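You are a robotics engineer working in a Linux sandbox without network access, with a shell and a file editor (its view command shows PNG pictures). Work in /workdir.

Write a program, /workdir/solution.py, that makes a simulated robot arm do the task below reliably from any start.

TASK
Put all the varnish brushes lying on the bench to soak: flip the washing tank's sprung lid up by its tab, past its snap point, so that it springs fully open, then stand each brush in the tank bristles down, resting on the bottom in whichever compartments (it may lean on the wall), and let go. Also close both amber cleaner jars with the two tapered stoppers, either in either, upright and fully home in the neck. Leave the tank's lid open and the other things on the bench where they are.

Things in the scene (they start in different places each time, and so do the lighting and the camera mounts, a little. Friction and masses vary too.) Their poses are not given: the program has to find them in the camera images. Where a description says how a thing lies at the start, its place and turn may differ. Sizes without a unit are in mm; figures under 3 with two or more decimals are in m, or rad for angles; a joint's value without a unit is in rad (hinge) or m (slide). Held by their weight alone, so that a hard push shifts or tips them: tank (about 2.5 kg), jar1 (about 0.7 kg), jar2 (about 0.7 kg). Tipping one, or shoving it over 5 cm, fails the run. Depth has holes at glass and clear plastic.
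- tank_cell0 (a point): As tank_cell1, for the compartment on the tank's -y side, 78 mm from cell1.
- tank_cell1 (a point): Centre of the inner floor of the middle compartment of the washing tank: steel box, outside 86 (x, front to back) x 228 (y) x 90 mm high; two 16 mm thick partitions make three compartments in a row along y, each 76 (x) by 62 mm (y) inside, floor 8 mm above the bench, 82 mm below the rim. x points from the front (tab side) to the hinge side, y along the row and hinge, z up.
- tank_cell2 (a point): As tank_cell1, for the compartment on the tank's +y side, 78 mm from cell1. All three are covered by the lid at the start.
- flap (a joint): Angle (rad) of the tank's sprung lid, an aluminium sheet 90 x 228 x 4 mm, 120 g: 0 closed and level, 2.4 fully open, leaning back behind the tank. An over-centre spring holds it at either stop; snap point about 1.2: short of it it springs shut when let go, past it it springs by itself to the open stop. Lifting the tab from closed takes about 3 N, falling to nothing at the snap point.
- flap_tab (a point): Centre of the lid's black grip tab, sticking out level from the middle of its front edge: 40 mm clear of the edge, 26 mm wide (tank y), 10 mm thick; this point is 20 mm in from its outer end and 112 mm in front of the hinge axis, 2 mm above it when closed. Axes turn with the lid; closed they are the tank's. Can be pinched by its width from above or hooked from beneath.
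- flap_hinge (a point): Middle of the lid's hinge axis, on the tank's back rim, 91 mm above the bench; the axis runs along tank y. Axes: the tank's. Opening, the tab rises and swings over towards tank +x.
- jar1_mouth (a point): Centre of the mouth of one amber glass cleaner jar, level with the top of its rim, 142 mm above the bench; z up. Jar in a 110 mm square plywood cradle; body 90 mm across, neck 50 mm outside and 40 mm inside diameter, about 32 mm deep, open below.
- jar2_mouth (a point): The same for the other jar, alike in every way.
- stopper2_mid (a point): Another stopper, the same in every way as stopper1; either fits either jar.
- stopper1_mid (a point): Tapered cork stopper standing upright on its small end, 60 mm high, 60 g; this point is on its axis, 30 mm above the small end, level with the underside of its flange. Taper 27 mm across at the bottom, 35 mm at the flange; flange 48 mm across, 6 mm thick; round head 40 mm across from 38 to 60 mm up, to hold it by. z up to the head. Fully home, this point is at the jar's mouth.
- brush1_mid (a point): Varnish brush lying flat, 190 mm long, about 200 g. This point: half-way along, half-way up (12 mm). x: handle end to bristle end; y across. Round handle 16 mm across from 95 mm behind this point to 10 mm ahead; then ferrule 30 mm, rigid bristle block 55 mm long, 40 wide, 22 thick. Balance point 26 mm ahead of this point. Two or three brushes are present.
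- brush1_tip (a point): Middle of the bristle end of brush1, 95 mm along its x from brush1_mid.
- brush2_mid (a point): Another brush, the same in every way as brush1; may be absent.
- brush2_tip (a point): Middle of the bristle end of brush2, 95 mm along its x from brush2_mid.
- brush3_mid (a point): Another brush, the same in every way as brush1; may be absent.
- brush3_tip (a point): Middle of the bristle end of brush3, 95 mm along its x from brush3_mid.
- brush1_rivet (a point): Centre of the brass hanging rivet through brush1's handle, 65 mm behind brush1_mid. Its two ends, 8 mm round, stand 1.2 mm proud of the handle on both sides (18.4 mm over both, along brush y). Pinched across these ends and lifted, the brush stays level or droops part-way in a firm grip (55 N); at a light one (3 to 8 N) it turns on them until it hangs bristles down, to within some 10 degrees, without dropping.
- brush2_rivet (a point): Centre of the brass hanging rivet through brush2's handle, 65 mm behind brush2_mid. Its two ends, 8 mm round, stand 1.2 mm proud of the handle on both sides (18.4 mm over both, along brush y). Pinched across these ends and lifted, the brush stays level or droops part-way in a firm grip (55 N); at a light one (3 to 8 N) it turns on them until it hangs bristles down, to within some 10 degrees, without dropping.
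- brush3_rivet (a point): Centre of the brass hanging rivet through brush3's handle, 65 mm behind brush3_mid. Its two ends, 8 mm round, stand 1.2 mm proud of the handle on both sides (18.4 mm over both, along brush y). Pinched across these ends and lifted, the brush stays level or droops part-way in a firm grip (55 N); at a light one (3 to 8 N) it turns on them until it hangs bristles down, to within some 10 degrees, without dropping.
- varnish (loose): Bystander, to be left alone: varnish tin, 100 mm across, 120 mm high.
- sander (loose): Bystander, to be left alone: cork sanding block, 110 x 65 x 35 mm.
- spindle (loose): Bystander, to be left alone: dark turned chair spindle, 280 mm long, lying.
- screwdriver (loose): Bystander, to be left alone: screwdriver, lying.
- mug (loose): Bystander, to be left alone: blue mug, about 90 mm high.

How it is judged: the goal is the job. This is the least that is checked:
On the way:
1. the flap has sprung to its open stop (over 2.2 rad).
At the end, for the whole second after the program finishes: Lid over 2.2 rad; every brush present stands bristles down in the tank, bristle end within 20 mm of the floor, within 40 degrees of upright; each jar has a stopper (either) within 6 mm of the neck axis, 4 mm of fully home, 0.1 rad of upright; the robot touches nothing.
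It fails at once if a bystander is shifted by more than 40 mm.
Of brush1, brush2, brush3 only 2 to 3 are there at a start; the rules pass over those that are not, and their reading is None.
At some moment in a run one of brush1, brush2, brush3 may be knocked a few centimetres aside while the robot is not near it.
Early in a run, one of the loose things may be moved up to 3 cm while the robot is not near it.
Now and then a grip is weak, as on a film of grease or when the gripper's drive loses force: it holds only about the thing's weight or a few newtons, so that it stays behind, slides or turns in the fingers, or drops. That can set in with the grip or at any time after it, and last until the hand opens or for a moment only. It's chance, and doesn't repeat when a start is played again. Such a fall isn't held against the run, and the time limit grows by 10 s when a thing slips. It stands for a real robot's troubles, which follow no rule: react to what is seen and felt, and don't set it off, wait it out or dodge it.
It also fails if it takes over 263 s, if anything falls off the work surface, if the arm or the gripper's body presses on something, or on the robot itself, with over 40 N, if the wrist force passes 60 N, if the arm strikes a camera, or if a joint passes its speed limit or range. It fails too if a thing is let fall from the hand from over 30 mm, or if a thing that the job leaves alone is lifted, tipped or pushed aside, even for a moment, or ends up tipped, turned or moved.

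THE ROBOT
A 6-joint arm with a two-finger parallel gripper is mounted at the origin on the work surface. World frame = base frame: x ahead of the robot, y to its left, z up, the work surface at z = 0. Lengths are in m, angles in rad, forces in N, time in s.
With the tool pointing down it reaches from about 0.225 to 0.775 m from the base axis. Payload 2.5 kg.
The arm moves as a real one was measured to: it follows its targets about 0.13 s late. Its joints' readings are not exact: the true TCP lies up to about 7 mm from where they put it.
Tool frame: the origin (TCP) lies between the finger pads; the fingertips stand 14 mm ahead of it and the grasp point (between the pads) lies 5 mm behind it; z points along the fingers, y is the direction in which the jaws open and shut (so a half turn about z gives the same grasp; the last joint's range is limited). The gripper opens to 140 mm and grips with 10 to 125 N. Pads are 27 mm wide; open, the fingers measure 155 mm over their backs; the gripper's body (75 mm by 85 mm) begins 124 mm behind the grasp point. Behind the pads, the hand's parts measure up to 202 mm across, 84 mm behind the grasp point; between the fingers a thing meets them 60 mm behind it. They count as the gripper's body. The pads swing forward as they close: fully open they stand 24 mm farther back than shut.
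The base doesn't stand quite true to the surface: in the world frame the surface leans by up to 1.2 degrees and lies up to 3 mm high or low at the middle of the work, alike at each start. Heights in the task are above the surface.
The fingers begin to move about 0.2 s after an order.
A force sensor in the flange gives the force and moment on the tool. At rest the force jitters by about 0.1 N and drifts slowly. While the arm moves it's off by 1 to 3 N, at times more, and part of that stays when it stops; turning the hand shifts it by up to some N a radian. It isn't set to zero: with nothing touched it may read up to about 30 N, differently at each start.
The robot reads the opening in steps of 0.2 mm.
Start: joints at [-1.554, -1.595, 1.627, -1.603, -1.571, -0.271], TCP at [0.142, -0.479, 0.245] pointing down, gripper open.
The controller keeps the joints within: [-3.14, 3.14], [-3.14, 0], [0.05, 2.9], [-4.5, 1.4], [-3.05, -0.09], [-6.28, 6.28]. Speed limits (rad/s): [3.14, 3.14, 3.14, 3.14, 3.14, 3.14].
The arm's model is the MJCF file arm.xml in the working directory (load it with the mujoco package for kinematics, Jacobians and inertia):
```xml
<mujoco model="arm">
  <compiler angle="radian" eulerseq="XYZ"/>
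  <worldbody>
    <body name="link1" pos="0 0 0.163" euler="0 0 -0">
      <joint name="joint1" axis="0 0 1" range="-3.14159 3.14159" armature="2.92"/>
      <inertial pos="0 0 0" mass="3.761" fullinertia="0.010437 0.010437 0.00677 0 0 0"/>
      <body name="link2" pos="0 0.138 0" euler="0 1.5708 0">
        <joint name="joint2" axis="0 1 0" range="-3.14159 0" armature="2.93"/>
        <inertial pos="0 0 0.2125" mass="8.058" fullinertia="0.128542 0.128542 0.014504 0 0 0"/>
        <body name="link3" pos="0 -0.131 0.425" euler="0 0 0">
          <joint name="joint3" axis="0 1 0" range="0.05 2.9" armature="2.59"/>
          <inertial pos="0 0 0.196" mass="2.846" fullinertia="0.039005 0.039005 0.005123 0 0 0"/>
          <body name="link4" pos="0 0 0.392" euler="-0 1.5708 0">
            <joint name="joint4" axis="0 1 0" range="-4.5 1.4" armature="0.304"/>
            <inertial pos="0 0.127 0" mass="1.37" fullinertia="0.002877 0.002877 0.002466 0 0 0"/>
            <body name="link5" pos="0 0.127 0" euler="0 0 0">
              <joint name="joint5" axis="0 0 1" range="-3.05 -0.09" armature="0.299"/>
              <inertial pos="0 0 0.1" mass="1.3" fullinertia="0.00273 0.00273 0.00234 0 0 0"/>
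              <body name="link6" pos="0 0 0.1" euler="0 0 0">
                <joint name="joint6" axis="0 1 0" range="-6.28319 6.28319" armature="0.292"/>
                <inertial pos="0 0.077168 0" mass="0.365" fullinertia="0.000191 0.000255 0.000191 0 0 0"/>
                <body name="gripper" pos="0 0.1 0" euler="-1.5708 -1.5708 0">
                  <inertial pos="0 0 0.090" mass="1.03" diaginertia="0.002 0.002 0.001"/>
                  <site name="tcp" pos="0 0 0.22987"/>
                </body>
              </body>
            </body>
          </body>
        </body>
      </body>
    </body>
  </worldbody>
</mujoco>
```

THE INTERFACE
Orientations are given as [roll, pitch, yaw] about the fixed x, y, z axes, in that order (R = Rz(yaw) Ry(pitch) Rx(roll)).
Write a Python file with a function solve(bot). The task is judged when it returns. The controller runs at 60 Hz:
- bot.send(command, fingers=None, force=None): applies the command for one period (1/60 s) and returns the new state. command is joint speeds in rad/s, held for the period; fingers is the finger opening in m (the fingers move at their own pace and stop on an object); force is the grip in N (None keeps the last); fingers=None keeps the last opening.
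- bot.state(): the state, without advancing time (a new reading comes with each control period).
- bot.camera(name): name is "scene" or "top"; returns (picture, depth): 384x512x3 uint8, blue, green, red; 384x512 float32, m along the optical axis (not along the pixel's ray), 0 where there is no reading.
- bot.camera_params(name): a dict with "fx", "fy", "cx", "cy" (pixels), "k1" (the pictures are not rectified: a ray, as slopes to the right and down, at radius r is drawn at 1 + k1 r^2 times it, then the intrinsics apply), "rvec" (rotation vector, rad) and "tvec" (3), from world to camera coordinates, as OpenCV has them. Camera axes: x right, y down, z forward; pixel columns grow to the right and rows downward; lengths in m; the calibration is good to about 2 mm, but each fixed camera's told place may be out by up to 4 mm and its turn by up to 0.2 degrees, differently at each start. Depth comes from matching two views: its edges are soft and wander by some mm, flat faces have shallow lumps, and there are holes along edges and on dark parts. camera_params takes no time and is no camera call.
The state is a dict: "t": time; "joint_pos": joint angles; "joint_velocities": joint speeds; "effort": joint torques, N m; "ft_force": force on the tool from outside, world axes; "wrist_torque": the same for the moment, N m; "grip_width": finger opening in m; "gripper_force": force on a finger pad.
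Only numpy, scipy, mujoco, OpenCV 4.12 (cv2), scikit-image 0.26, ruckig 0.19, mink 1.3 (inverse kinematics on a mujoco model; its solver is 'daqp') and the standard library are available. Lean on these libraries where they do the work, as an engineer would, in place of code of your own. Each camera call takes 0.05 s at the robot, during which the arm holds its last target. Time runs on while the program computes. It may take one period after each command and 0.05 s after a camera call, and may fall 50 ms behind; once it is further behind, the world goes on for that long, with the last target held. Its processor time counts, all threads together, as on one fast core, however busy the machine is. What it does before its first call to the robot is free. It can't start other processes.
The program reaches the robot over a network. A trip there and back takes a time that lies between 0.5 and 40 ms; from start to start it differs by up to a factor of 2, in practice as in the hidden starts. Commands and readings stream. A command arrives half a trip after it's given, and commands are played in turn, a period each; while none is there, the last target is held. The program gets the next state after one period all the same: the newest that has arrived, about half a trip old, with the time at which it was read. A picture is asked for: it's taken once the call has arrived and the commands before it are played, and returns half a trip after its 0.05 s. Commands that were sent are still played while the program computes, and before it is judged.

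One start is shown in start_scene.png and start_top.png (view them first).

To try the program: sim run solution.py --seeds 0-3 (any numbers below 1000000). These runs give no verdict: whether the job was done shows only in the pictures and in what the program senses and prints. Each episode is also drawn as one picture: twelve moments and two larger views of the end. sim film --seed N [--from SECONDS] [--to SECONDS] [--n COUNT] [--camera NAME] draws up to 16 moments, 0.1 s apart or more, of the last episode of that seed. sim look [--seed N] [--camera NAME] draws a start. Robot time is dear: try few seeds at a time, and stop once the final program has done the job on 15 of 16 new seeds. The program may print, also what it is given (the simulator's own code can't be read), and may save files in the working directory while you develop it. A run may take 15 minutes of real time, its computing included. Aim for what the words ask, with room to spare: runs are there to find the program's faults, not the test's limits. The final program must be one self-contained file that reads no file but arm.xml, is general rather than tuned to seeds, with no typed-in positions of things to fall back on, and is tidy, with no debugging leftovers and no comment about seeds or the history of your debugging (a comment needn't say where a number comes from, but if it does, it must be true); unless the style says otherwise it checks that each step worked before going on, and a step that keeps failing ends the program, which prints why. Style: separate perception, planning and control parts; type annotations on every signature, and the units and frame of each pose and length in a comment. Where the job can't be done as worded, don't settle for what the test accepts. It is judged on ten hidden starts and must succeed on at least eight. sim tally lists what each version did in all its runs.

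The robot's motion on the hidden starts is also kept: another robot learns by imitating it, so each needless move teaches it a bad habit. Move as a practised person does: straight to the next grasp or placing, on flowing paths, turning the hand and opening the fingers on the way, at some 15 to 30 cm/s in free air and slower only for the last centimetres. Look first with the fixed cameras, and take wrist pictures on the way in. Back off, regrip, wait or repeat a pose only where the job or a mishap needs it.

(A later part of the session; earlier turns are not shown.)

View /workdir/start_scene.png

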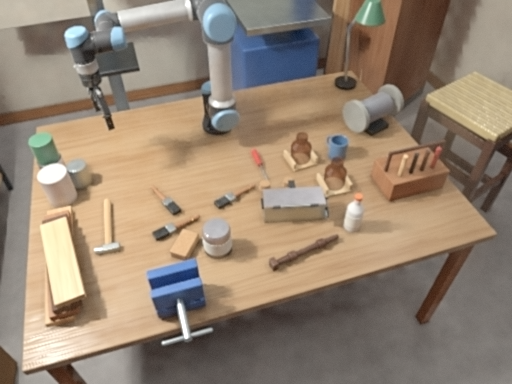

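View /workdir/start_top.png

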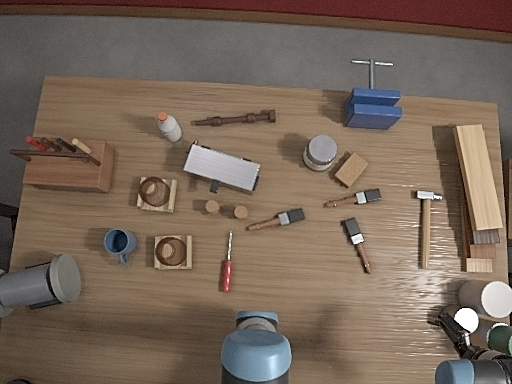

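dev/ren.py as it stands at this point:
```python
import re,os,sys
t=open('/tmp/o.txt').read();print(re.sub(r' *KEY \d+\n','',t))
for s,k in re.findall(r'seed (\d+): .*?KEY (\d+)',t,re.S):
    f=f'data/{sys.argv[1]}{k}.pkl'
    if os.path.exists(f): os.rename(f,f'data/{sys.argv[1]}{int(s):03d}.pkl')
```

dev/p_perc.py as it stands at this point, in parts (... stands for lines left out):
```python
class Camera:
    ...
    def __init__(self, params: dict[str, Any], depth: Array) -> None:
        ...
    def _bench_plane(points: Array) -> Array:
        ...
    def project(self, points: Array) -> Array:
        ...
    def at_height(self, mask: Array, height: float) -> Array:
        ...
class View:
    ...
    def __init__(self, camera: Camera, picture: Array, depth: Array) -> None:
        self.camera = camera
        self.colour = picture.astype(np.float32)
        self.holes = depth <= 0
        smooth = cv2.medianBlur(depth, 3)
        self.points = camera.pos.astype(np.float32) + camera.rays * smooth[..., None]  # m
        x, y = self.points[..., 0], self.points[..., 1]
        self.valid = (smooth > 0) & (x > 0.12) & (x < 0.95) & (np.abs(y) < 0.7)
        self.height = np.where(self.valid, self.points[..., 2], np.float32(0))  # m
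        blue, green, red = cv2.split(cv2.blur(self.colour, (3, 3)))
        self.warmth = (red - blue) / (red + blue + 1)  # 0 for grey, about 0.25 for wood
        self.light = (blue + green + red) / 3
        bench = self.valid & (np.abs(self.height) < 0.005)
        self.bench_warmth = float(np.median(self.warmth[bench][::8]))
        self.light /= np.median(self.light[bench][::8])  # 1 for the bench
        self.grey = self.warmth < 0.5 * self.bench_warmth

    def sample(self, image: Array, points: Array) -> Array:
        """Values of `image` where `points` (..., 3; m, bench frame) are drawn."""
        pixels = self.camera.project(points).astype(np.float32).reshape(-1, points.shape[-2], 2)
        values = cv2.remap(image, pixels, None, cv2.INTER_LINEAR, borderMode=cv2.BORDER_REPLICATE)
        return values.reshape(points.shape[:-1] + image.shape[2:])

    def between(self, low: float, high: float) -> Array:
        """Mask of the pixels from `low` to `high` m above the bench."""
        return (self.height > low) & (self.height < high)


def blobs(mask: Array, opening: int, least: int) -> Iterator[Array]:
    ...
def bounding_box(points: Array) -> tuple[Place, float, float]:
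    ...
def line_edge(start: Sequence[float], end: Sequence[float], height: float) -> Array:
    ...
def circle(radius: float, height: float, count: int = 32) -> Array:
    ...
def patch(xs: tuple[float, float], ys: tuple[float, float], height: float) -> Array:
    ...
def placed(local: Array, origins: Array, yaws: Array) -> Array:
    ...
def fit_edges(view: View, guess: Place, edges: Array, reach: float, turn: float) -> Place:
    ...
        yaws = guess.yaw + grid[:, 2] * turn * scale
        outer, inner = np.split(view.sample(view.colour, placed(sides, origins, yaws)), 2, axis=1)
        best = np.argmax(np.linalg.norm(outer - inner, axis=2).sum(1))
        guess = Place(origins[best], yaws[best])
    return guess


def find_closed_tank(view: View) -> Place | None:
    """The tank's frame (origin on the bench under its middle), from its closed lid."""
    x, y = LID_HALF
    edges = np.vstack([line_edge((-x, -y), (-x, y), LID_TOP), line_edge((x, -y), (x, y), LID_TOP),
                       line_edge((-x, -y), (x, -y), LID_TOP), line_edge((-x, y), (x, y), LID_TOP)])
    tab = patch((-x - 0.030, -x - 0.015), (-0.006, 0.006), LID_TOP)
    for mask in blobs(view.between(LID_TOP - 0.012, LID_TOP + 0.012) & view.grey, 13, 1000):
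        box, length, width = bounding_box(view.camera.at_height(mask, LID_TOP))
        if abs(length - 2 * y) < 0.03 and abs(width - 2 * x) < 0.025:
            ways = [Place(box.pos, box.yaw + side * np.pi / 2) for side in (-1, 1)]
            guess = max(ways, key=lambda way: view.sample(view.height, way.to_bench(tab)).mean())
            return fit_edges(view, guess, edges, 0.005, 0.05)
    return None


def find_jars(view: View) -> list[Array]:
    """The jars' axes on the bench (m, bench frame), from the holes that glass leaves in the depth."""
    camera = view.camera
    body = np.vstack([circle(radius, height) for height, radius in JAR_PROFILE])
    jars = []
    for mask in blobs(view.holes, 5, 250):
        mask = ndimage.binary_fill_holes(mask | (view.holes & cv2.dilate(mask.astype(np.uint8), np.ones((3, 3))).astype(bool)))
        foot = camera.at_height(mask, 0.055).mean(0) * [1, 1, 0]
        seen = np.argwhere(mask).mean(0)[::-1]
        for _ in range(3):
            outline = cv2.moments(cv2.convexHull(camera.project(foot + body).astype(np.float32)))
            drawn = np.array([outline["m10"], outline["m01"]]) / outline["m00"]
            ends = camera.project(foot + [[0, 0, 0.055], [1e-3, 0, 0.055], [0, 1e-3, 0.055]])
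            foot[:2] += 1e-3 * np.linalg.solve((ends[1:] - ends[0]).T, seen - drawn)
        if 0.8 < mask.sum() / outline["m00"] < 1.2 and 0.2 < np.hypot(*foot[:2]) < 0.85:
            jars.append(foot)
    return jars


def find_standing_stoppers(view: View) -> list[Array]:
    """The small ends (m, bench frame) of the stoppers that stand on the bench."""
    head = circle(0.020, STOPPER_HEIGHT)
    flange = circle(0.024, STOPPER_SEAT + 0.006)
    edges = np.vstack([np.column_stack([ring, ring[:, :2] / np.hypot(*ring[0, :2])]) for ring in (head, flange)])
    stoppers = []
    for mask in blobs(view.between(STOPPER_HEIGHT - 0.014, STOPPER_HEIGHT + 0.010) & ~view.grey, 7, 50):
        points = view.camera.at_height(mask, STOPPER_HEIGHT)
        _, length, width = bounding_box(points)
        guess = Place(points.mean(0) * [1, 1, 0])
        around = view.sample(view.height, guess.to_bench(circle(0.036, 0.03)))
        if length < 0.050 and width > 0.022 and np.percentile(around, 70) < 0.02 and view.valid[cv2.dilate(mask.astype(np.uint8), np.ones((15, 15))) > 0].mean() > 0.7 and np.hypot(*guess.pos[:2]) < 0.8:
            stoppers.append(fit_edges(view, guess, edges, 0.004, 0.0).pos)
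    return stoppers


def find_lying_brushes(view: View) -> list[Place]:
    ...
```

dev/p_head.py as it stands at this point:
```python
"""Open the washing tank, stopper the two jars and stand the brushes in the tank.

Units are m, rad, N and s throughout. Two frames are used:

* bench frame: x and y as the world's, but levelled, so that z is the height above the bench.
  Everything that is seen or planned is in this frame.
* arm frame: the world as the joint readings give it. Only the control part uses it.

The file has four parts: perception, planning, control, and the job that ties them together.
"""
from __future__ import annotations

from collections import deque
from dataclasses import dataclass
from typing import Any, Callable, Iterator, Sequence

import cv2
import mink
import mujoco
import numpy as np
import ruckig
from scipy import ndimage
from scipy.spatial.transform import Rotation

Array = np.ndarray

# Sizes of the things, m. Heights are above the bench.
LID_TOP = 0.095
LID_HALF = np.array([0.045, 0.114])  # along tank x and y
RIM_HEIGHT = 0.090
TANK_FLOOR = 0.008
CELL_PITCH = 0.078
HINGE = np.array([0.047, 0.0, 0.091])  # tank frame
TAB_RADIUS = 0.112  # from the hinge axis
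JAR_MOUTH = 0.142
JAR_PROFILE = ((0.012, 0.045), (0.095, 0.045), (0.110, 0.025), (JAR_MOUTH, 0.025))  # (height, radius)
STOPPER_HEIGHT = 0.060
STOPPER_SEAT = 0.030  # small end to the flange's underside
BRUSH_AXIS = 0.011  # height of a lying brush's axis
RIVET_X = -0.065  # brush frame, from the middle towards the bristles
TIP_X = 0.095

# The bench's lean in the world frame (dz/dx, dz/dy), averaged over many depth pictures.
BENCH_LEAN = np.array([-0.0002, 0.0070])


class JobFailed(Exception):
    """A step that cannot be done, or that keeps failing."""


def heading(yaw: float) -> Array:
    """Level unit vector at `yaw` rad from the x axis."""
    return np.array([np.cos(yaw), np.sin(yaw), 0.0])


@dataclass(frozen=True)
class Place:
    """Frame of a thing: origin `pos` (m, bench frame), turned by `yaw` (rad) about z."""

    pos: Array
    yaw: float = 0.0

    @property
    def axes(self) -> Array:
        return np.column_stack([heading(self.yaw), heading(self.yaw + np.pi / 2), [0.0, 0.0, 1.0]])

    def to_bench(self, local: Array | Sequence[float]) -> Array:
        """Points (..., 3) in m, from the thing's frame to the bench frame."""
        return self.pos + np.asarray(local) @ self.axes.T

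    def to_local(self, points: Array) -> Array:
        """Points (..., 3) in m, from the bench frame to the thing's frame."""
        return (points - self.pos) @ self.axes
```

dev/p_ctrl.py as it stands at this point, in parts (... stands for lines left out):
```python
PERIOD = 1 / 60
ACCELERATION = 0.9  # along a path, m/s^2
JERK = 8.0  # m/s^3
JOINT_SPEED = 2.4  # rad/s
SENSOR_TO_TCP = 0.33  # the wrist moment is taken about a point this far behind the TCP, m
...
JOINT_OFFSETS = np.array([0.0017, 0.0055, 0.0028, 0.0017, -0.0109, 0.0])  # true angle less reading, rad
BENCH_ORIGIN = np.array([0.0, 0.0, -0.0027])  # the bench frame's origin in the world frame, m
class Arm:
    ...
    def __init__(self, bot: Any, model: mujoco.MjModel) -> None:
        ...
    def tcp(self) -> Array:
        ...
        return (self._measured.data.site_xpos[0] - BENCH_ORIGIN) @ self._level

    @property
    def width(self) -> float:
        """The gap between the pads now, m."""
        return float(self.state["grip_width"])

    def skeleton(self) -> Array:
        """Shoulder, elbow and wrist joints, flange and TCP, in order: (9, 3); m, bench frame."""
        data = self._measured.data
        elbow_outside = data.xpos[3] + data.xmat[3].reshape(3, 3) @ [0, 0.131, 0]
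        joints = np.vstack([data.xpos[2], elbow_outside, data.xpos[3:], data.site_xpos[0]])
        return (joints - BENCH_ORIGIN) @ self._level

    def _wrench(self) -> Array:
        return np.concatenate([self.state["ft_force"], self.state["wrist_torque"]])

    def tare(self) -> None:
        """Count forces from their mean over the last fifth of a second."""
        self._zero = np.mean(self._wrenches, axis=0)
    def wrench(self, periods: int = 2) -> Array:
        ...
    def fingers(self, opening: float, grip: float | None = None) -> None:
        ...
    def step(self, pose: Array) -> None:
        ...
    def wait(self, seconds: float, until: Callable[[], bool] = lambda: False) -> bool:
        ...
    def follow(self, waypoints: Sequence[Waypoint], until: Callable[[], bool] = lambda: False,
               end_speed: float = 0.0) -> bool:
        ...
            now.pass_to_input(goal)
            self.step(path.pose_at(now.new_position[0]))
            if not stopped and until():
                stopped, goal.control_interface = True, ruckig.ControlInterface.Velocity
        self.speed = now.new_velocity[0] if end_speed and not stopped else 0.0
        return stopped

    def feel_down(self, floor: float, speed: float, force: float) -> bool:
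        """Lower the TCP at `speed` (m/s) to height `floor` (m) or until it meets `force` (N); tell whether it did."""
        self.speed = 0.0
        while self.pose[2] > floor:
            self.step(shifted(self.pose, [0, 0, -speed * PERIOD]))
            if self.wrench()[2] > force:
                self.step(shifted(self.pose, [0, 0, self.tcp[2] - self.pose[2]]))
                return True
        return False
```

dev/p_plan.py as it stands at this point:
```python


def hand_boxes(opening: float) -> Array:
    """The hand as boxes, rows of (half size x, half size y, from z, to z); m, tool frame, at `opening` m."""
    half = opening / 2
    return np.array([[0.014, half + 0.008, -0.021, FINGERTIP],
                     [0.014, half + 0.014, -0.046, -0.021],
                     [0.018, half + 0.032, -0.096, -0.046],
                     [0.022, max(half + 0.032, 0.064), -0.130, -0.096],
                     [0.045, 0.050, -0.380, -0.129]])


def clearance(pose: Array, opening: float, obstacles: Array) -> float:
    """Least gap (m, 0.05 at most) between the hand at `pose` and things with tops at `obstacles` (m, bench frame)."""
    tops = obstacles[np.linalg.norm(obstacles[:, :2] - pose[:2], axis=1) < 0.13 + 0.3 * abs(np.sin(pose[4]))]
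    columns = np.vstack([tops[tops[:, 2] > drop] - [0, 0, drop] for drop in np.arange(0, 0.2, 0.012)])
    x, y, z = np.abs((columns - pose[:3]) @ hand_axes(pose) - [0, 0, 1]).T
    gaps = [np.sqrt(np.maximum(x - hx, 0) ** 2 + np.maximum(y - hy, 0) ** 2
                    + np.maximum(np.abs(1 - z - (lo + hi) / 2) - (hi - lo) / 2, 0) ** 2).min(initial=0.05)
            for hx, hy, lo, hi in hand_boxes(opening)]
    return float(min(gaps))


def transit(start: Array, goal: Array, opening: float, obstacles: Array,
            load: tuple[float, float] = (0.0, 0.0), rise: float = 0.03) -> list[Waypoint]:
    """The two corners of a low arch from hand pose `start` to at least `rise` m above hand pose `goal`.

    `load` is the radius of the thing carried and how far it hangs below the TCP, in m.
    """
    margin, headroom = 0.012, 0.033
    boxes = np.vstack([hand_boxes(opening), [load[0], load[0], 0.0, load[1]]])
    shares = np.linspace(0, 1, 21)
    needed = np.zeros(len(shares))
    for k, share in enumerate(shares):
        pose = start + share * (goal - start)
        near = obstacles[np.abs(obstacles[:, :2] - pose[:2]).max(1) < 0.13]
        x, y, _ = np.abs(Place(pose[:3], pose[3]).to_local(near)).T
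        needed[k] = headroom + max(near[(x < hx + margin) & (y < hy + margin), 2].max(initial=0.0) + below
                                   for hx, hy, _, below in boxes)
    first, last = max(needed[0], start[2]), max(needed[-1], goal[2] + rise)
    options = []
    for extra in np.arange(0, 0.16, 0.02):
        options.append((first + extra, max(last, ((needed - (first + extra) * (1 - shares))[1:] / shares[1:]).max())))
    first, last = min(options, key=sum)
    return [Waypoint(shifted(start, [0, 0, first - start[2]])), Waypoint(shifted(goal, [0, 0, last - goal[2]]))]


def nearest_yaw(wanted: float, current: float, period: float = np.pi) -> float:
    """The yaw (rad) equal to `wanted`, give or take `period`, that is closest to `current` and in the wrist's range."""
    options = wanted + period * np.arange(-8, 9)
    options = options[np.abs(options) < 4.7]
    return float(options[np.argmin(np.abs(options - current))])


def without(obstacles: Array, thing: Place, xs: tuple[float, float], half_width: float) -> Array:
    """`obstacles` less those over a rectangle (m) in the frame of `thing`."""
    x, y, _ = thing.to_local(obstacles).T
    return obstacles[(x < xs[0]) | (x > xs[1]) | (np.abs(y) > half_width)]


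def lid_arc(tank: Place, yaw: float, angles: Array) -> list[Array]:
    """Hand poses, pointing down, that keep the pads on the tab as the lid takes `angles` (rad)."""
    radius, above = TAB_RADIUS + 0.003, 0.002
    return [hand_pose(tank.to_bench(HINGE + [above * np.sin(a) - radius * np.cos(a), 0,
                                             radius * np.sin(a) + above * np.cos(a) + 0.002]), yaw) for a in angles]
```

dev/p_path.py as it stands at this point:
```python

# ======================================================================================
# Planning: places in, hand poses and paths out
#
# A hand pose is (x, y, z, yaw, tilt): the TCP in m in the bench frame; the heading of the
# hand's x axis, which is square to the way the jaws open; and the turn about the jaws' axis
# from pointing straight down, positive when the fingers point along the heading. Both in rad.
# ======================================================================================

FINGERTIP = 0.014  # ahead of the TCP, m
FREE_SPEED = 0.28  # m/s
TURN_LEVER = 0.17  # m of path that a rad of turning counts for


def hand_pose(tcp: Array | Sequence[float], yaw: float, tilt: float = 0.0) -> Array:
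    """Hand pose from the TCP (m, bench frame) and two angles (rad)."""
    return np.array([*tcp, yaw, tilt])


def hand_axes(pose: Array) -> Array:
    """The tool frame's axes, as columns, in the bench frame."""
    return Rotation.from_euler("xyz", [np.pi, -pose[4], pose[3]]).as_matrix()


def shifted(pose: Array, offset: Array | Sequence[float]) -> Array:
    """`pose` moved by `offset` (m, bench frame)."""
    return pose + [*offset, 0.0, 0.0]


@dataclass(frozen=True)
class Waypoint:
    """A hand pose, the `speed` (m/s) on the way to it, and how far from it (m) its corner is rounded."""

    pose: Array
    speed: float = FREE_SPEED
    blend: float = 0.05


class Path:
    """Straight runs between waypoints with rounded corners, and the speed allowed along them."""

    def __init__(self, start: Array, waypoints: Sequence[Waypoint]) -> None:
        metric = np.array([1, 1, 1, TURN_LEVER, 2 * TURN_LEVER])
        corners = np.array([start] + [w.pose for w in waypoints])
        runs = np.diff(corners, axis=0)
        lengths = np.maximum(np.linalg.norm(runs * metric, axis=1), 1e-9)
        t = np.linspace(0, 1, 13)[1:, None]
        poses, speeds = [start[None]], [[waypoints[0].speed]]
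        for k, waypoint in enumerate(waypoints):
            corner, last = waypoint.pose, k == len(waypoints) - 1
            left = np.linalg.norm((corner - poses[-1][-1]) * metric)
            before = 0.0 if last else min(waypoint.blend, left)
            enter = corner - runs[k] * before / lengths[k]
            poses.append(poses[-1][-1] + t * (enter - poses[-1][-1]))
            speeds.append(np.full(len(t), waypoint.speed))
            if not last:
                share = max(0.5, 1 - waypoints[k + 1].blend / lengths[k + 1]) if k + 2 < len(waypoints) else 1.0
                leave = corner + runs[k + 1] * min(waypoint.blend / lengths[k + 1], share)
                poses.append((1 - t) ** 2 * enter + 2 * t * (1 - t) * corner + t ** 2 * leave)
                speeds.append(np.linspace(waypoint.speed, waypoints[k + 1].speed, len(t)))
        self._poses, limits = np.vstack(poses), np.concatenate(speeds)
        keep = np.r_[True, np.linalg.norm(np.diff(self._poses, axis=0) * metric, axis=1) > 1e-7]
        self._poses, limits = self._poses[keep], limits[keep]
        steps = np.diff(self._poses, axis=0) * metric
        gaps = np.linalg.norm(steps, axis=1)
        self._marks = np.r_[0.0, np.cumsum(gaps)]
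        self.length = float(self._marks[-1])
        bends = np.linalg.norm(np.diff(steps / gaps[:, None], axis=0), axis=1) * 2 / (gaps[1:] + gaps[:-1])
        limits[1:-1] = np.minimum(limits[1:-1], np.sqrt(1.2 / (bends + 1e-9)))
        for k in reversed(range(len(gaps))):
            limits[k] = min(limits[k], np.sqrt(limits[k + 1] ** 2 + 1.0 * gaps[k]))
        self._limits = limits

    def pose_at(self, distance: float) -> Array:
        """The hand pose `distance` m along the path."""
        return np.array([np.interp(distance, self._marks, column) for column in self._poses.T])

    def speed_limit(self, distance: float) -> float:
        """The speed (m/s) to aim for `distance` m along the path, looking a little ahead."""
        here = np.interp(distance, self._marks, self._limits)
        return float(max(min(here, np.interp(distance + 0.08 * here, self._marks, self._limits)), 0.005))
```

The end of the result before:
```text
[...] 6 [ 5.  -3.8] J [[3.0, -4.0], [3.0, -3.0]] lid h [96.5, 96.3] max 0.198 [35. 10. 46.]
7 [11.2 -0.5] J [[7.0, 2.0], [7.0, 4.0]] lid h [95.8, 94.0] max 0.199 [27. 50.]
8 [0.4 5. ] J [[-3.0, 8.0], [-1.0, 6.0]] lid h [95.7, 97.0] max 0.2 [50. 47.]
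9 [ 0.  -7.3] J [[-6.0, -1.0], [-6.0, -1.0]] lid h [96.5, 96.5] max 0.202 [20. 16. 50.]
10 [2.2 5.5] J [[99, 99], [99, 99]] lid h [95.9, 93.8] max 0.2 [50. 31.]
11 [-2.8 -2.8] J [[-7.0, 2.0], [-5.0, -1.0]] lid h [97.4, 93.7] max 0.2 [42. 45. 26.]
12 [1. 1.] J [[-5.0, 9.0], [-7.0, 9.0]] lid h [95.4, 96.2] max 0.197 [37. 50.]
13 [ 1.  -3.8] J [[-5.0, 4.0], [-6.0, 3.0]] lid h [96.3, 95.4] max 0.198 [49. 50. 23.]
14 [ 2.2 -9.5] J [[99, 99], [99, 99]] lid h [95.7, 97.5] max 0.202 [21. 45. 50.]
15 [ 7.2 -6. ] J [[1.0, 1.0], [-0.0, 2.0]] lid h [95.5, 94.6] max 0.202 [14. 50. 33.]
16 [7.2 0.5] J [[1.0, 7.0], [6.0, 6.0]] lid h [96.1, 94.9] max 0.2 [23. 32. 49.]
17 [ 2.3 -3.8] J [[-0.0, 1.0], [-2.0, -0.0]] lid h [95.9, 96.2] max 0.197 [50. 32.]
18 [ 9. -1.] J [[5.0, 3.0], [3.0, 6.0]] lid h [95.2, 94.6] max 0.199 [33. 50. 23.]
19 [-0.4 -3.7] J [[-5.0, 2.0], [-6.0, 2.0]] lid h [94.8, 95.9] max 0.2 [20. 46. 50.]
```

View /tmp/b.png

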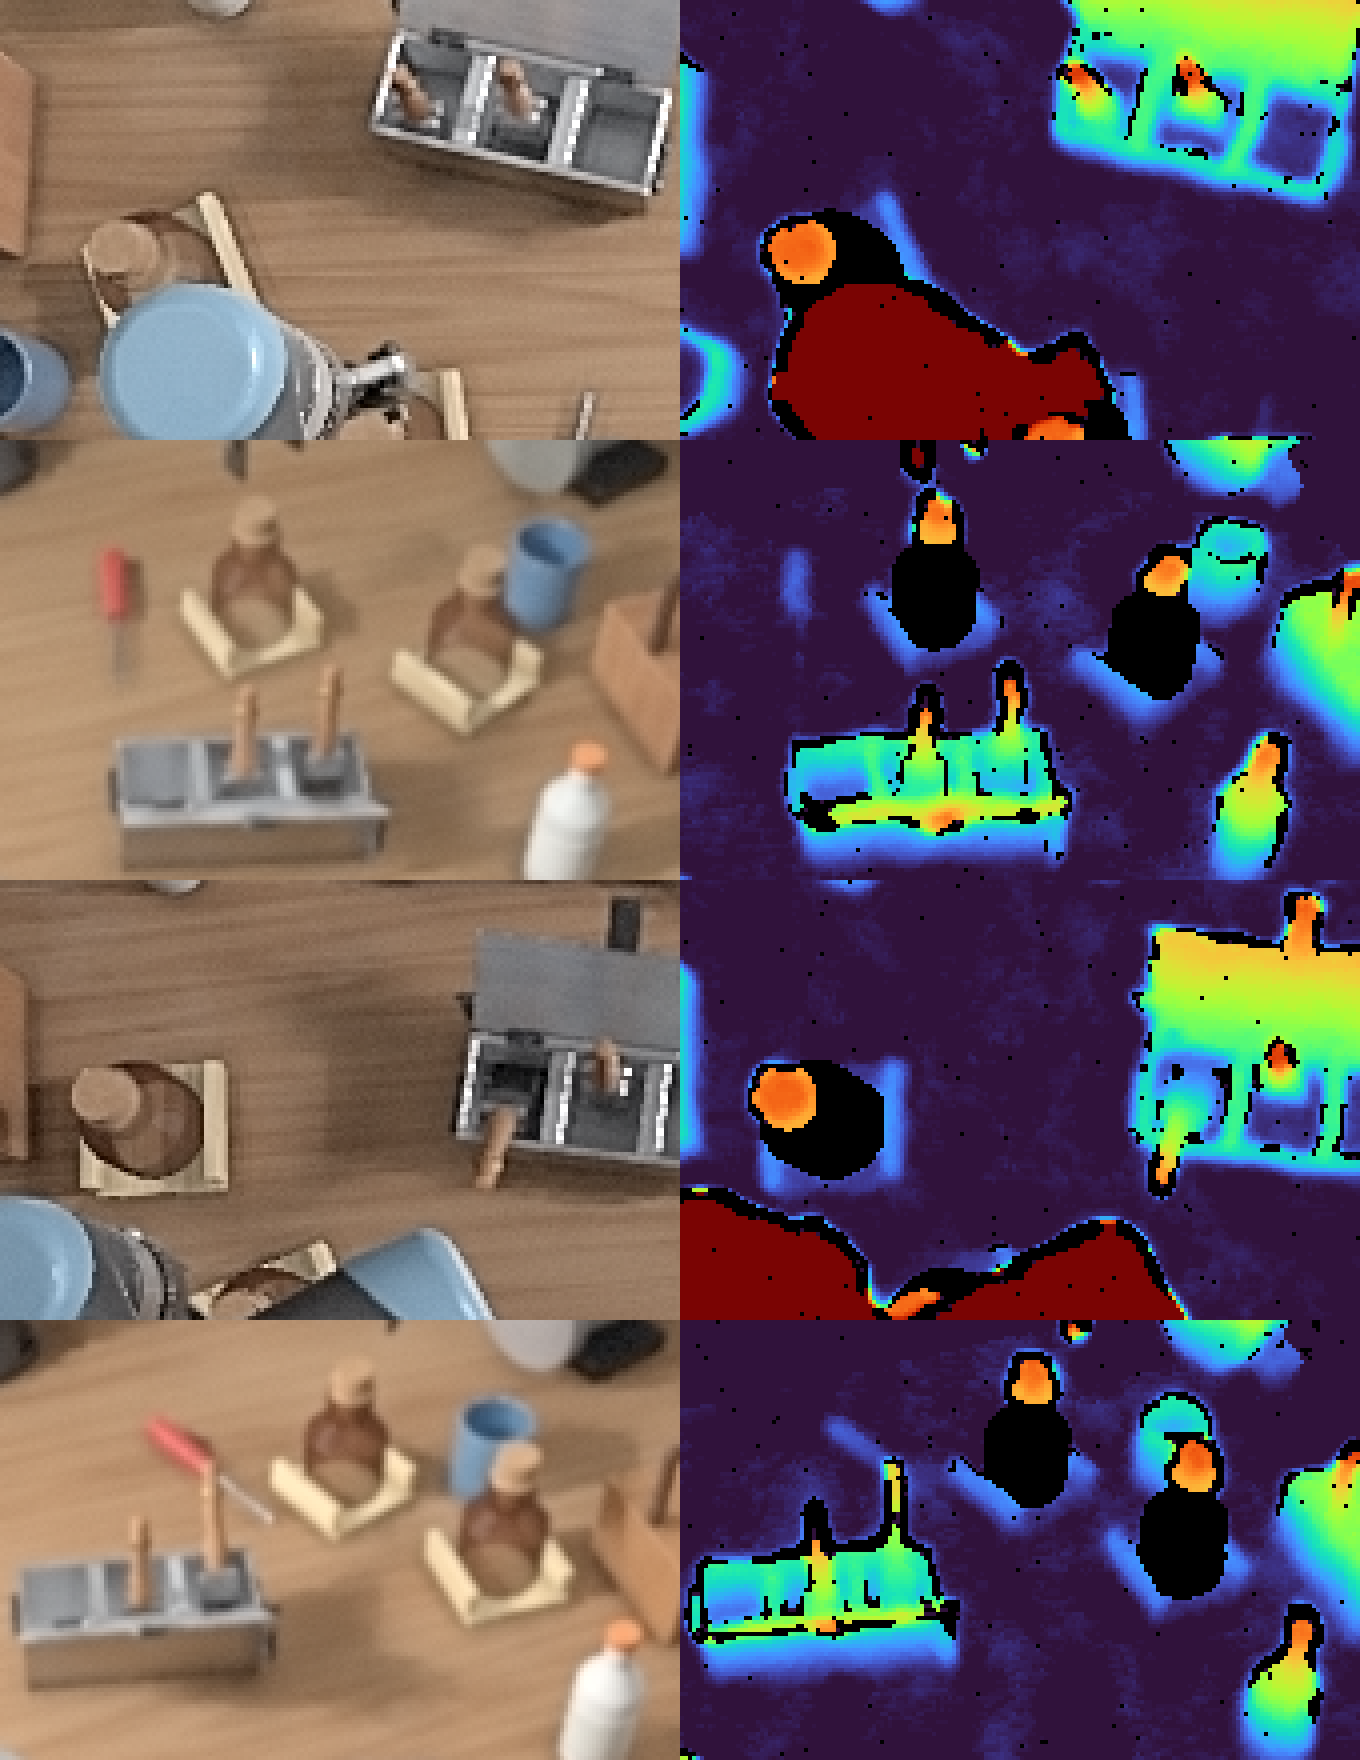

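```bash
cd /workdir; python - <<'E'
s=open('dev/p_perc.py').read()
s=s.replace("DBG=[]\n","")
import re
s=re.sub(r" +DBG.append.*\n","",s)
s=s.replace('''def find_closed_tank(view: View) -> Place | None:
    """The tank's frame (origin on the bench under its middle), from its closed lid."""
    x, y = LID_HALF
    edges = np.vstack([line_edge((-x, -y), (-x, y), LID_TOP), line_edge((x, -y), (x, y), LID_TOP),
                       line_edge((-x, -y), (x, -y), LID_TOP), line_edge((-x, y), (x, y), LID_TOP)])
''','''def lid_edges() -> Array:
    """Edge samples of the closed lid; m, tank frame."""
    x, y = LID_HALF
    corners = [(-x, -y), (-x, y), (x, y), (x, -y)]
    return np.vstack([line_edge(corners[k - 1], corners[k], LID_TOP) for k in range(4)])


def find_closed_tank(view: View) -> Place | None:
    """The tank's frame (origin on the bench under its middle), from its closed lid."""
    x, y = LID_HALF
''').replace("fit_edges(view, guess, edges, 0.005, 0.05)","fit_edges(view, guess, lid_edges(), 0.005, 0.05)")
s=s.replace('''    def between(self''','''    def hide(self, wrist: Array, tcp: Array, opening: float) -> None:
        """Leave out the robot: all that is high up, and the hand from `wrist` to `tcp` (m, bench frame)."""
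        robot = (self.points[..., 2] > TALLEST).astype(np.uint8) & ~self.holes
        for centre in np.linspace(tcp, wrist, 12):
            radius = max(0.05, opening / 2 + 0.035) * self.camera.focal[0] / np.linalg.norm(centre - self.camera.pos)
            cv2.circle(robot, self.camera.project(centre).round().astype(int).tolist(), int(radius), 1, -1)
        self.hidden = cv2.dilate(robot, cv2.getStructuringElement(cv2.MORPH_ELLIPSE, (13, 13))).astype(bool)
        self.valid &= ~self.hidden
        self.height[self.hidden] = 0.0

    def shows(self, points: Array) -> bool:
        """Whether the robot hides none of `points` (n, 3; m, bench frame)."""
        return not self.sample(self.hidden.view(np.uint8), points).any()

    def between(self''').replace("        self.holes = depth <= 0\n","        self.holes = depth <= 0\n        self.hidden = np.zeros_like(self.holes)\n")
s=s.replace('''        around = view.sample(view.height, guess.to_bench(circle(0.036, 0.03)))
        if length < 0.050 and width > 0.022 and np.percentile(around, 70) < 0.02 and view.valid[cv2.dilate(mask.astype(np.uint8), np.ones((15, 15))) > 0].mean() > 0.7 and np.hypot(*guess.pos[:2]) < 0.8:
''','''        around = view.sample(view.height, guess.to_bench(circle(0.034, 0.03)))
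        if length < 0.050 and width > 0.022 and np.median(around) < 0.025 and in_reach(guess.pos):
''').replace("and 0.2 < np.hypot(*foot[:2]) < 0.85","and in_reach(foot)")
s=s.replace('''        mask = ndimage.binary_fill_holes(mask | (view.holes & cv2.dilate(mask.astype(np.uint8), np.ones((3, 3))).astype(bool)))
''','''        rim = view.holes & cv2.dilate(mask.view(np.uint8), np.ones((3, 3))).astype(bool)
        mask = ndimage.binary_fill_holes(rim)
''').replace("blobs(view.holes, 5, 250)","blobs(view.holes & ~view.hidden, 5, 250)")
s+='''

def brush_outline(brush: Place) -> Array:
    """Points (m, bench frame) round a lying brush."""
    return brush.to_bench(np.vstack([patch((0.005, 0.1), (y, y), 0.011) for y in (-0.022, 0.022)]
                                    + [patch((-0.09, 0.0), (0.0, 0.0), 0.008)]))


def brush_has_moved(view: View, brush: Place) -> bool:
    """Whether `view` shows bare bench where the grey part of `brush` should be."""
    block = brush.to_bench(patch((0.018, 0.088), (-0.012, 0.012), 0.008))
    bare = (view.sample(view.warmth, block) > 0.7 * view.bench_warmth) & (view.sample(view.height, block) < 0.03)
    return bare.mean() > 0.15


def lid_is_shut(view: View, tank: Place) -> bool:
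    """Whether the compartments are covered."""
    cells = np.vstack([patch((-0.02, 0.01), (y - 0.02, y + 0.02), LID_TOP) for y in CELLS])
    heights = view.sample(view.height, tank.to_bench(cells))
    return np.mean(np.abs(heights - LID_TOP) < 0.009) > 0.7


def open_lid_points(tank: Place) -> Array:
    """Points (m, bench frame) over the lid and its tab at the open stop."""
    sheet = np.vstack([patch((0.02, 0.09), (-0.11, 0.11), 0.0), patch((0.09, 0.132), (-0.012, 0.012), 0.0)])
    return tank.to_bench(HINGE + sheet @ Rotation.from_euler("y", LID_OPEN - np.pi).as_matrix().T)


def lid_is_open(view: View, tank: Place) -> bool:
    """Whether the lid is seen at its open stop."""
    sheet = open_lid_points(tank)
    return np.median(np.abs(view.sample(view.height, sheet) - sheet[:, 2])) < 0.008


def cells_in_use(view: View, tank: Place) -> list[bool]:
    """For each compartment, whether a wooden handle stands high out of it."""
    x, y, z = tank.to_local(view.points[view.between(0.105, TALLEST) & ~view.grey]).T
    handle = (x > -0.11) & (x < 0.11) & (np.abs(y) < 0.17)
    foot = np.abs(y[:, None] - CELLS).argmin(1)
    return [np.sum(handle & (foot == k) & (z > 0.135)) >= 6 for k in range(len(CELLS))]


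def stopper_top_in_jar(view: View, jar: Array) -> float:
    """Height (m) of what is seen over the neck of the jar at `jar` (m, bench frame); 0 if nothing is."""
    top = jar + np.vstack([circle(radius, JAR_MOUTH + STOPPER_HEIGHT - STOPPER_SEAT, 12) for radius in (0.004, 0.009)])
    return float(np.median(view.sample(view.height, top)))


def hang_angle(view: View, hand: Place) -> float | None:
    """The angle (rad, towards the hand's x) at which a brush hangs from a hand with its TCP at `hand`."""
    x, y, z = hand.to_local(view.points[view.valid & view.grey]).T
    block = (np.abs(x) < 0.07) & (np.abs(y) < 0.016) & (z < -0.085) & (z > -0.145)
    if block.sum() < 15:
        return None
    face = 0.011 * np.sign(hand.to_local(view.camera.pos)[0])
    return float(np.median(np.arctan2(x[block] - face, -z[block] - RIVET_AHEAD)))


class Eyes:
    """The two cameras, and the shape of the bench's load as the top one last saw each part of it."""

    def __init__(self, bot: Any) -> None:
        self._bot = bot
        self._cameras: dict[str, Camera] = {}
        self._tops: Array | None = None  # per pixel of the top camera; m, bench frame

    def _view(self, name: str) -> View:
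        picture, depth = self._bot.camera(name)
        if name not in self._cameras:
            self._cameras[name] = Camera(self._bot.camera_params(name), depth)
        return View(self._cameras[name], picture, depth)

    def from_front(self) -> View:
        return self._view("scene")

    def from_above(self, wrist: Array, tcp: Array, opening: float) -> View:
        """A top view without the robot, whose hand reaches from `wrist` to `tcp` (m, bench frame)."""
        view = self._view("top")
        view.hide(wrist, tcp, opening)
        if self._tops is None:
            self._tops = np.zeros_like(view.points)
        np.copyto(self._tops, view.points, where=view.valid[..., None])
        return view

    def align(self, tank: Place) -> None:
        """Shift the front camera so that it sees the closed lid where the top one does."""
        view = self.from_front()
        view.camera.pos += tank.pos - fit_edges(view, tank, lid_edges(), 0.01, 0.0).pos

    def tops(self) -> Array:
        """Points (n, 3; m, bench frame) on top of whatever stands on the bench."""
        points = self._tops[::2, ::2].reshape(-1, 3)
        return points[(points[:, 2] > 0.008) & (np.hypot(points[:, 0], points[:, 1]) > 0.2)].astype(float)
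'''
open('dev/p_perc.py','w').write(s)
s=open('dev/p_head.py').read()
s=s.replace("CELL_PITCH = 0.078\n","CELLS = np.array([0.078, 0.0, -0.078])  # the compartments' middles along tank y\nLID_OPEN = 2.4  # rad\n")
s=s.replace("TIP_X = 0.095\n","TIP_X = 0.095\nRIVET_AHEAD = 0.005  # of the TCP, when the rivet is pinched\nTALLEST = 0.225  # anything higher is the robot\n")
s=s.replace('''@dataclass(frozen=True)
class Place''','''def in_reach(point: Array) -> bool:
    """Whether the hand, pointing down, can get to `point` (m, bench frame)."""
    return 0.225 < np.hypot(point[0], point[1]) < 0.78


@dataclass(frozen=True)
class Place''')
open('dev/p_head.py','w').write(s)
s=open('dev/p_ctrl.py').read()
a=s.index("    def skeleton");b=s.index("    def _wrench")
s=s[:a]+s[b:]
s=s.replace('''    @property
    def width''','''    @property
    def wrist(self) -> Array:
        """Where the last wrist joint is now; m, bench frame."""
        return (self._measured.data.body("link6").xpos - BENCH_ORIGIN) @ self._level

    @property
    def width''')
a=s.index("    def feel_down")
s=s[:a]+'''    def feel_down(self, floor: float, fast_to: float, speed: float, force: float, lever: float = 0.0) -> bool:
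        """Lower the hand until it meets `force` (N), and tell whether it did before TCP height `floor` (m).

        It goes at `speed` (m/s), slowing to a creep by TCP height `fast_to` (m). Given the `lever` (m) from
        the force sensor down to the thing's lower end, it gives way to pushes on that end from the side.
        """
        creep = 0.018
        while self.pose[2] > floor:
            limit = min(speed, np.sqrt(creep ** 2 + 0.6 * max(self.pose[2] - fast_to, 0.0)))
            self.speed = min(limit, self.speed + 0.5 * ACCELERATION * PERIOD)
            wrench = self.wrench()
            give = np.zeros(2)
            if lever:
                push = np.array([-wrench[4], wrench[3]]) / lever
                size = np.linalg.norm(push) + 1e-9
                give = push / size * min(0.012 * max(size - 0.25, 0.0), 0.02)
            self.step(shifted(self.pose, np.array([*give, -self.speed]) * PERIOD))
            if self.wrench()[2] > force + 15 * self.speed:
                self.step(shifted(self.pose, [0, 0, self.tcp[2] - self.pose[2]]))
                self.speed = 0.0
                return True
        self.speed = 0.0
        return False

    def pinch(self, grip: float) -> float:
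        """Close the fingers with `grip` N and wait for them to stop; gives the gap between the pads, m."""
        self.fingers(0.0, grip)
        self.wait(0.9, lambda: self.state["gripper_force"] > 0.7 * grip or self.width < 0.002)
        self.wait(2 * PERIOD)
        return self.width

    def release(self, opening: float) -> None:
        """Open the fingers to `opening` m and wait until they are well on their way."""
        held = self.width
        self.fingers(opening)
        self.wait(0.6, lambda: self.width > min(held + 0.003, opening - 0.001))
'''
open('dev/p_ctrl.py','w').write(s)
s=open('dev/p_plan.py').read()
s=s.replace("first, last = max(needed[0], start[2])","first, last = max(needed[0], start[2], load[1] + 0.05)")
s+='''

@dataclass(frozen=True)
class Grasp:
    """A hand pose, the finger `opening` (m) to come in with, and the `gap` (m) left to other things."""

    pose: Array
    opening: float
    gap: float


def plan_brush_grasp(brush: Place, yaw_now: float, obstacles: Array) -> Grasp:
    """A pinch across the rivet: narrower, or with the hand tilted, only where room is short."""
    others = without(obstacles, brush, (-0.105, 0.105), 0.016)
    others = without(others, brush, (0.0, 0.105), 0.03)
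    yaw = nearest_yaw(brush.yaw, yaw_now)
    best = None
    for tilt, opening in product((0.0, 0.25, -0.25, 0.5, -0.5), (0.042, 0.032)):
        ahead = RIVET_AHEAD - 0.007 * abs(np.sin(tilt))
        pose = hand_pose(brush.to_bench([RIVET_X, 0, 0]), yaw, tilt)
        pose[:3] -= ahead * hand_axes(pose)[:, 2]
        pose[2] = max(pose[2], 0.0025 + FINGERTIP * (np.cos(tilt) + abs(np.sin(tilt))))
        grasp = Grasp(pose, opening, clearance(pose, opening, others))
        if grasp.gap > 0.005:
            return grasp
        best = grasp if best is None or grasp.gap > best.gap else best
    return best


def plan_stopper_grasp(stopper: Array, jar: Array, yaw_now: float, obstacles: Array) -> Grasp:
    """A grip on the head of a standing stopper, turned no further than room on the bench and at `jar` asks."""
    others = without(obstacles, Place(stopper), (-0.031, 0.031), 0.031)
    others = without(others, Place(jar), (-0.05, 0.05), 0.05)
    best = None
    for turn in sorted(np.radians(np.arange(-75, 91, 15)), key=abs):
        pose = hand_pose([*stopper[:2], STOPPER_GRIP], nearest_yaw(yaw_now + turn, yaw_now))
        seated = hand_pose([*jar[:2], JAR_MOUTH - STOPPER_SEAT + STOPPER_GRIP], pose[3])
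        grasp = Grasp(pose, 0.066, min(clearance(p, 0.066, others) for p in (pose, seated)))
        if grasp.gap > 0.015:
            return grasp
        best = grasp if best is None or grasp.gap > best.gap else best
    return best


def next_stopper(stoppers: Sequence[Array], jars: Sequence[Array], tcp: Array) -> tuple[Array, Array]:
    """The stopper and the jar that begin the shortest round from `tcp`; all in m, bench frame."""
    def length(order: tuple[Sequence[Array], Sequence[Array]]) -> float:
        stops = [tcp] + [stop for pair in zip(*order) for stop in pair]
        return float(np.linalg.norm(np.diff(stops, axis=0)[:, :2], axis=1).sum())

    stoppers, jars = min(product(permutations(stoppers), permutations(jars)), key=length)
    return stoppers[0], jars[0]
'''
open('dev/p_plan.py','w').write(s)
s=open('dev/p_path.py').read()
s=s.replace("FREE_SPEED =","STOPPER_GRIP = 0.054  # TCP above a stopper's small end, the fingertips clear of its flange, m\nFREE_SPEED =",1)
open('dev/p_path.py','w').write(s)
E
sed -i 's/^from typing/from itertools import permutations, product\nfrom typing/' dev/p_head.py
cat > dev/p_job.py <<'E'

# ======================================================================================
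# The job
# ======================================================================================

LIGHT_GRIP = 10.0  # N; the lightest there is, so that things can turn and give in the fingers
HANG = RIVET_AHEAD + TIP_X - RIVET_X  # from the TCP down to a hanging brush's tip, m
TRIES = 5


class Mishap(Exception):
    """A step went wrong in a way that a new look and a new try can mend."""


class Job:
    """What is known about the bench (all in m, bench frame), and the steps that change it."""

    def __init__(self, eyes: Eyes, arm: Arm) -> None:
        self.eyes, self.arm = eyes, arm
        view = eyes.from_above(arm.wrist, arm.tcp, arm.width)
        self.tank = find_closed_tank(view)
        self.jars = find_jars(view)
        self.stoppers = find_standing_stoppers(view)
        self.brushes = find_lying_brushes(view)
        if self.tank is None or len(self.jars) != 2 or len(self.stoppers) < 2 or not self.brushes:
            raise JobFailed(f"saw {0 if self.tank is None else 1} closed tank, {len(self.jars)} jars, "
                            f"{len(self.stoppers)} stoppers and {len(self.brushes)} brushes")
        eyes.align(self.tank)
        self.brush_count = len(self.brushes)
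        self.lid_open = False
        self.cell_used = [False] * len(CELLS)
        self.jar_closed = [False] * len(self.jars)

    def say(self, text: str) -> None:
        print(f"{self.arm.state['t']:6.1f} s  {text}")

    def look(self) -> View:
        """Look from above, and bring up to date whatever the arm does not hide."""
        view = self.eyes.from_above(self.arm.wrist, self.arm.tcp, self.arm.width)
        brushes = [b for b in find_lying_brushes(view) if view.shows(brush_outline(b))]
        for b in brushes:
            if all(np.linalg.norm(b.pos - o.pos) > 0.008 for o in self.brushes): self.say(f"DBG new brush place {b}")
        self.brushes = brushes + [old for old in self.brushes if not view.shows(brush_outline(old))
                                  and all(np.linalg.norm(old.pos - new.pos) > 0.045 for new in brushes)]
        rim = circle(0.03, STOPPER_HEIGHT)
        stoppers = [s for s in find_standing_stoppers(view) if view.shows(s + rim)]
        for b in stoppers:
            if all(np.linalg.norm(b - o) > 0.004 for o in self.stoppers): self.say(f"DBG new stopper place {b}")
        self.stoppers = stoppers + [old for old in self.stoppers if not view.shows(old + rim)
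                                    and all(np.linalg.norm(old - new) > 0.045 for new in stoppers)]
        if view.shows(self.tank.to_bench(patch((-0.08, 0.1), (-0.11, 0.11), 0.14))):
            self.lid_open = lid_is_open(view, self.tank)
            used = cells_in_use(view, self.tank)
            if used != self.cell_used or not self.lid_open: self.say(f"DBG cells {used} lid {self.lid_open}")
            self.cell_used = used
        for k, jar in enumerate(self.jars):
            if view.shows(jar + circle(0.02, JAR_MOUTH + 0.03)):
                top = stopper_top_in_jar(view, jar)
                if self.jar_closed[k]: self.say(f"DBG top {top:.4f}")
                self.jar_closed[k] = top > JAR_MOUTH
        return view

    def obstacles(self) -> Array:
        """Tops of things (m, bench frame): as seen, plus glass and what has been put up since."""
        points = [self.eyes.tops()]
        for jar, closed in zip(self.jars, self.jar_closed):
            points += [jar + circle(radius, height) for height, radius in JAR_PROFILE[1:]]
            points += [jar + circle(0.02, JAR_MOUTH + 0.03)] * closed
        points += [open_lid_points(self.tank)[::3]] * self.lid_open
        points += [self.tank.to_bench(circle(0.01, 0.2, 8) + [0, y, 0]) for y in CELLS[self.cell_used]]
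        return np.vstack(points)

    def come_in(self, grasp: Grasp, last: float, end_speed: float) -> None:
        """Go to `last` m short of `grasp`, setting the fingers on the way; arrive at `end_speed` m/s."""
        arm = self.arm
        short = shifted(grasp.pose, [0, 0, last])
        start = arm.pose
        path = transit(start, grasp.pose, max(grasp.opening, arm.opening), self.obstacles(), rise=last + 0.02)

        def set_fingers() -> bool:
            if np.linalg.norm(arm.pose[:2] - start[:2]) > 0.03 or np.linalg.norm(arm.pose[:2] - short[:2]) < 0.05:
                arm.fingers(grasp.opening)
            return False

        arm.follow(path + [Waypoint(shifted(short, [0, 0, 0.002]), blend=0.0), Waypoint(short, end_speed)],
                   set_fingers, end_speed)

    def go_down(self, grasp: Grasp) -> None:
        """The last centimetres to `grasp`."""
        arm = self.arm
        arm.tare()
        if arm.follow([Waypoint(grasp.pose, 0.07)], lambda: arm.wrench()[2] > 8.0):
            arm.follow([Waypoint(shifted(arm.pose, [0, 0, 0.03]))])
            raise Mishap("the fingers met something on the way down")

    def open_lid(self) -> None:
        arm = self.arm
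        arc = lid_arc(self.tank, nearest_yaw(self.tank.yaw, arm.pose[3]), np.linspace(0, 1.5, 16))
        grasp = Grasp(arc[0], 0.05, 0.0)
        self.come_in(grasp, 0.025, 0.07)
        self.go_down(grasp)
        if abs(arm.pinch(LIGHT_GRIP) - 0.026) > 0.004:
            raise Mishap("missed the tab")
        if arm.follow([Waypoint(pose, 0.16, 0.006) for pose in arc[1:]], lambda: arm.width < 0.02):
            raise Mishap("the tab slipped out")
        arm.release(0.045)
        self.lid_open = True

    def soak_brush(self) -> None:
        arm = self.arm
        view = self.look()
        if not self.brushes:
            raise Mishap("a brush is not to be seen")
        obstacles = self.obstacles()
        options = [(brush, plan_brush_grasp(brush, arm.pose[3], obstacles)) for brush in self.brushes]
        brush, grasp = min(options, key=lambda o: (o[1].gap < 0.005, not view.shows(brush_outline(o[0])),
                                                   np.linalg.norm(o[1].pose[:2] - arm.pose[:2])))
        self.say(f"DBG brush gap {grasp.gap:.3f} tilt {grasp.pose[4]} seen {view.shows(brush_outline(brush))}")
        self.come_in(grasp, 0.04, 0.07)
        front = self.eyes.from_front()
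        if lid_is_shut(front, self.tank):
            self.lid_open = False
            raise Mishap("the lid is shut")
        if brush_has_moved(front, brush):
            raise Mishap("the brush has been moved")
        self.go_down(grasp)
        arm.fingers(0.0, LIGHT_GRIP)
        arm.wait(2 * PERIOD)
        self.look()
        self.brushes = [b for b in self.brushes if np.linalg.norm(b.pos - brush.pos) > 0.03]
        if abs(arm.pinch(LIGHT_GRIP) - 0.017) > 0.004:
            raise Mishap("missed the brush")

        cell = self.cell_used.index(False)
        mouth = self.tank.to_bench([0, CELLS[cell], RIM_HEIGHT + 0.02])
        trailing = np.sign(np.cos(brush.yaw - grasp.pose[3]))
        over = hand_pose(mouth + [0, 0, HANG], nearest_yaw(self.tank.yaw, arm.pose[3]), -0.13 * trailing)
        path = transit(arm.pose, over, 0.02, self.obstacles(), (0.04, HANG), 0.015)
        path[0] = Waypoint(path[0].pose, 0.2)
        if arm.follow(path + [Waypoint(over)], lambda: arm.width < 0.008):
            raise Mishap("the brush slipped out")
        arm.wait(0.1)
        angle = hang_angle(self.eyes.from_front(), Place(arm.tcp, over[3]))
        self.say(f"DBG angle {angle} trailing {trailing} w {arm.width}")
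        if angle is None or arm.width < 0.008:
            raise Mishap("the brush is not in the hand")
        arm.tare()
        upright = hand_pose(over[:3] - [0, 0, 0.01], over[3], over[4] - 1.15 * angle)
        arm.follow([Waypoint(upright, 0.12)], end_speed=0.04)
        floor = TANK_FLOOR + HANG
        touched = arm.feel_down(floor - 0.025, floor + 0.004, 0.11, 2.5)
        self.say(f"DBG floor {touched} {arm.tcp[2]:.4f} w {arm.width}")
        if arm.width < 0.008:
            raise Mishap("the brush slipped out")
        arm.release(0.04)
        self.cell_used[cell] = True

    def close_jar(self) -> None:
        arm = self.arm
        self.look()
        jars = [jar for jar, closed in zip(self.jars, self.jar_closed) if not closed]
        if not self.stoppers:
            raise Mishap("a stopper is not to be seen")
        stopper, jar = next_stopper(self.stoppers, jars, arm.tcp)
        grasp = plan_stopper_grasp(stopper, jar, arm.pose[3], self.obstacles())
        self.say(f"DBG stopper gap {grasp.gap:.3f}")
        self.come_in(grasp, 0.025, 0.07)
        self.go_down(grasp)
        self.stoppers = [s for s in self.stoppers if s is not stopper]
        if abs(arm.pinch(LIGHT_GRIP) - 0.039) > 0.003:
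            raise Mishap("missed the stopper")
        over = hand_pose(jar + [0, 0, JAR_MOUTH + STOPPER_GRIP + 0.012], grasp.pose[3])
        path = transit(arm.pose, over, 0.04, self.obstacles(), (0.025, STOPPER_GRIP), 0.02)
        if arm.follow(path + [Waypoint(over)], lambda: arm.width < 0.03):
            raise Mishap("the stopper slipped out")
        arm.wait(0.15)
        arm.tare()
        home = JAR_MOUTH - STOPPER_SEAT + STOPPER_GRIP
        touched = arm.feel_down(home - 0.01, home + 0.003, 0.04, 2.5, SENSOR_TO_TCP + 0.04)
        self.say(f"DBG home {touched} {arm.tcp[2]:.4f} w {arm.width} gave {((arm.pose - over)[:2] * 1e3).round(1)}")
        if arm.width < 0.03:
            raise Mishap("the stopper slipped out")
        arm.release(0.06)
        self.jar_closed[next(k for k, j in enumerate(self.jars) if j is jar)] = True

    def survey(self) -> None:
        arm = self.arm
        arm.release(max(arm.width + 0.015, 0.04))
        spot = 0.42 * heading(-0.95) + [0, 0, 0.25]
        aside = hand_pose(spot, arm.pose[3])
        arm.follow(transit(arm.pose, aside, arm.opening, self.obstacles(), rise=0.0))
        arm.wait(0.2)
        self.look()

    def run(self) -> None:
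        failures = 0
        while True:
            if not self.lid_open:
                step = self.open_lid
            elif sum(self.cell_used) < self.brush_count:
                step = self.soak_brush
            elif not all(self.jar_closed):
                step = self.close_jar
            else:
                break
            try:
                step()
            except Mishap as mishap:
                self.say(f"MISHAP {mishap}")
                failures += 1
                if failures > 2:
                    raise JobFailed(str(mishap)) from mishap
                self.survey()
        self.arm.follow([Waypoint(shifted(self.arm.pose, [0, 0, 0.07]))])
        self.look()
        f = self.eyes.from_front()
        self.say(f"DBG end {[round(stopper_top_in_jar(f, j), 4) for j in self.jars]} {self.cell_used} {self.lid_open} {self.jar_closed}")


def solve(bot: Any) -> None:
    """Do the whole job with `bot`, or print why it was given up."""
    model = mujoco.MjModel.from_xml_path("arm.xml")
    try:
        Job(Eyes(bot), Arm(bot, model)).run()
    except JobFailed as failure:
        print(f"Gave up: {failure}")
E
cat > dev/go.sh <<'E'
cd /workdir; cat dev/p_head.py dev/p_perc.py dev/p_path.py dev/p_plan.py dev/p_ctrl.py dev/p_job.py > dev/perc.py; cat dev/perc.py dev/rec.py $2 > dev/try.py; sim run dev/try.py --seeds $1 >/tmp/o.txt; python dev/ren.py r | grep -v 'printed:' | sed 's/(forces smoothed.*limit)//'
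E
bash dev/go.sh 1-4
```

```text
seed 1: ran (1.42 s, 0.07 s of it while the program computed)
  peaks : {'wrist_N': 0.03, 'joint_speed': 0.0}
    Gave up: saw 1 closed tank, 0 jars, 2 stoppers and 2 brushes
seed 2: ran (1.42 s, 0.07 s of it while the program computed)
  peaks : {'wrist_N': 0.03, 'joint_speed': 0.0}
    Gave up: saw 1 closed tank, 0 jars, 2 stoppers and 2 brushes
seed 3: ran (1.43 s, 0.08 s of it while the program computed)
  peaks : {'wrist_N': 0.03, 'joint_speed': 0.0}
    Gave up: saw 1 closed tank, 0 jars, 2 stoppers and 3 brushes
seed 4: ran (1.42 s, 0.07 s of it while the program computed)
  peaks : {'wrist_N': 0.03, 'joint_speed': 0.0}
    Gave up: saw 1 closed tank, 0 jars, 2 stoppers and 3 brushes
4 run
```

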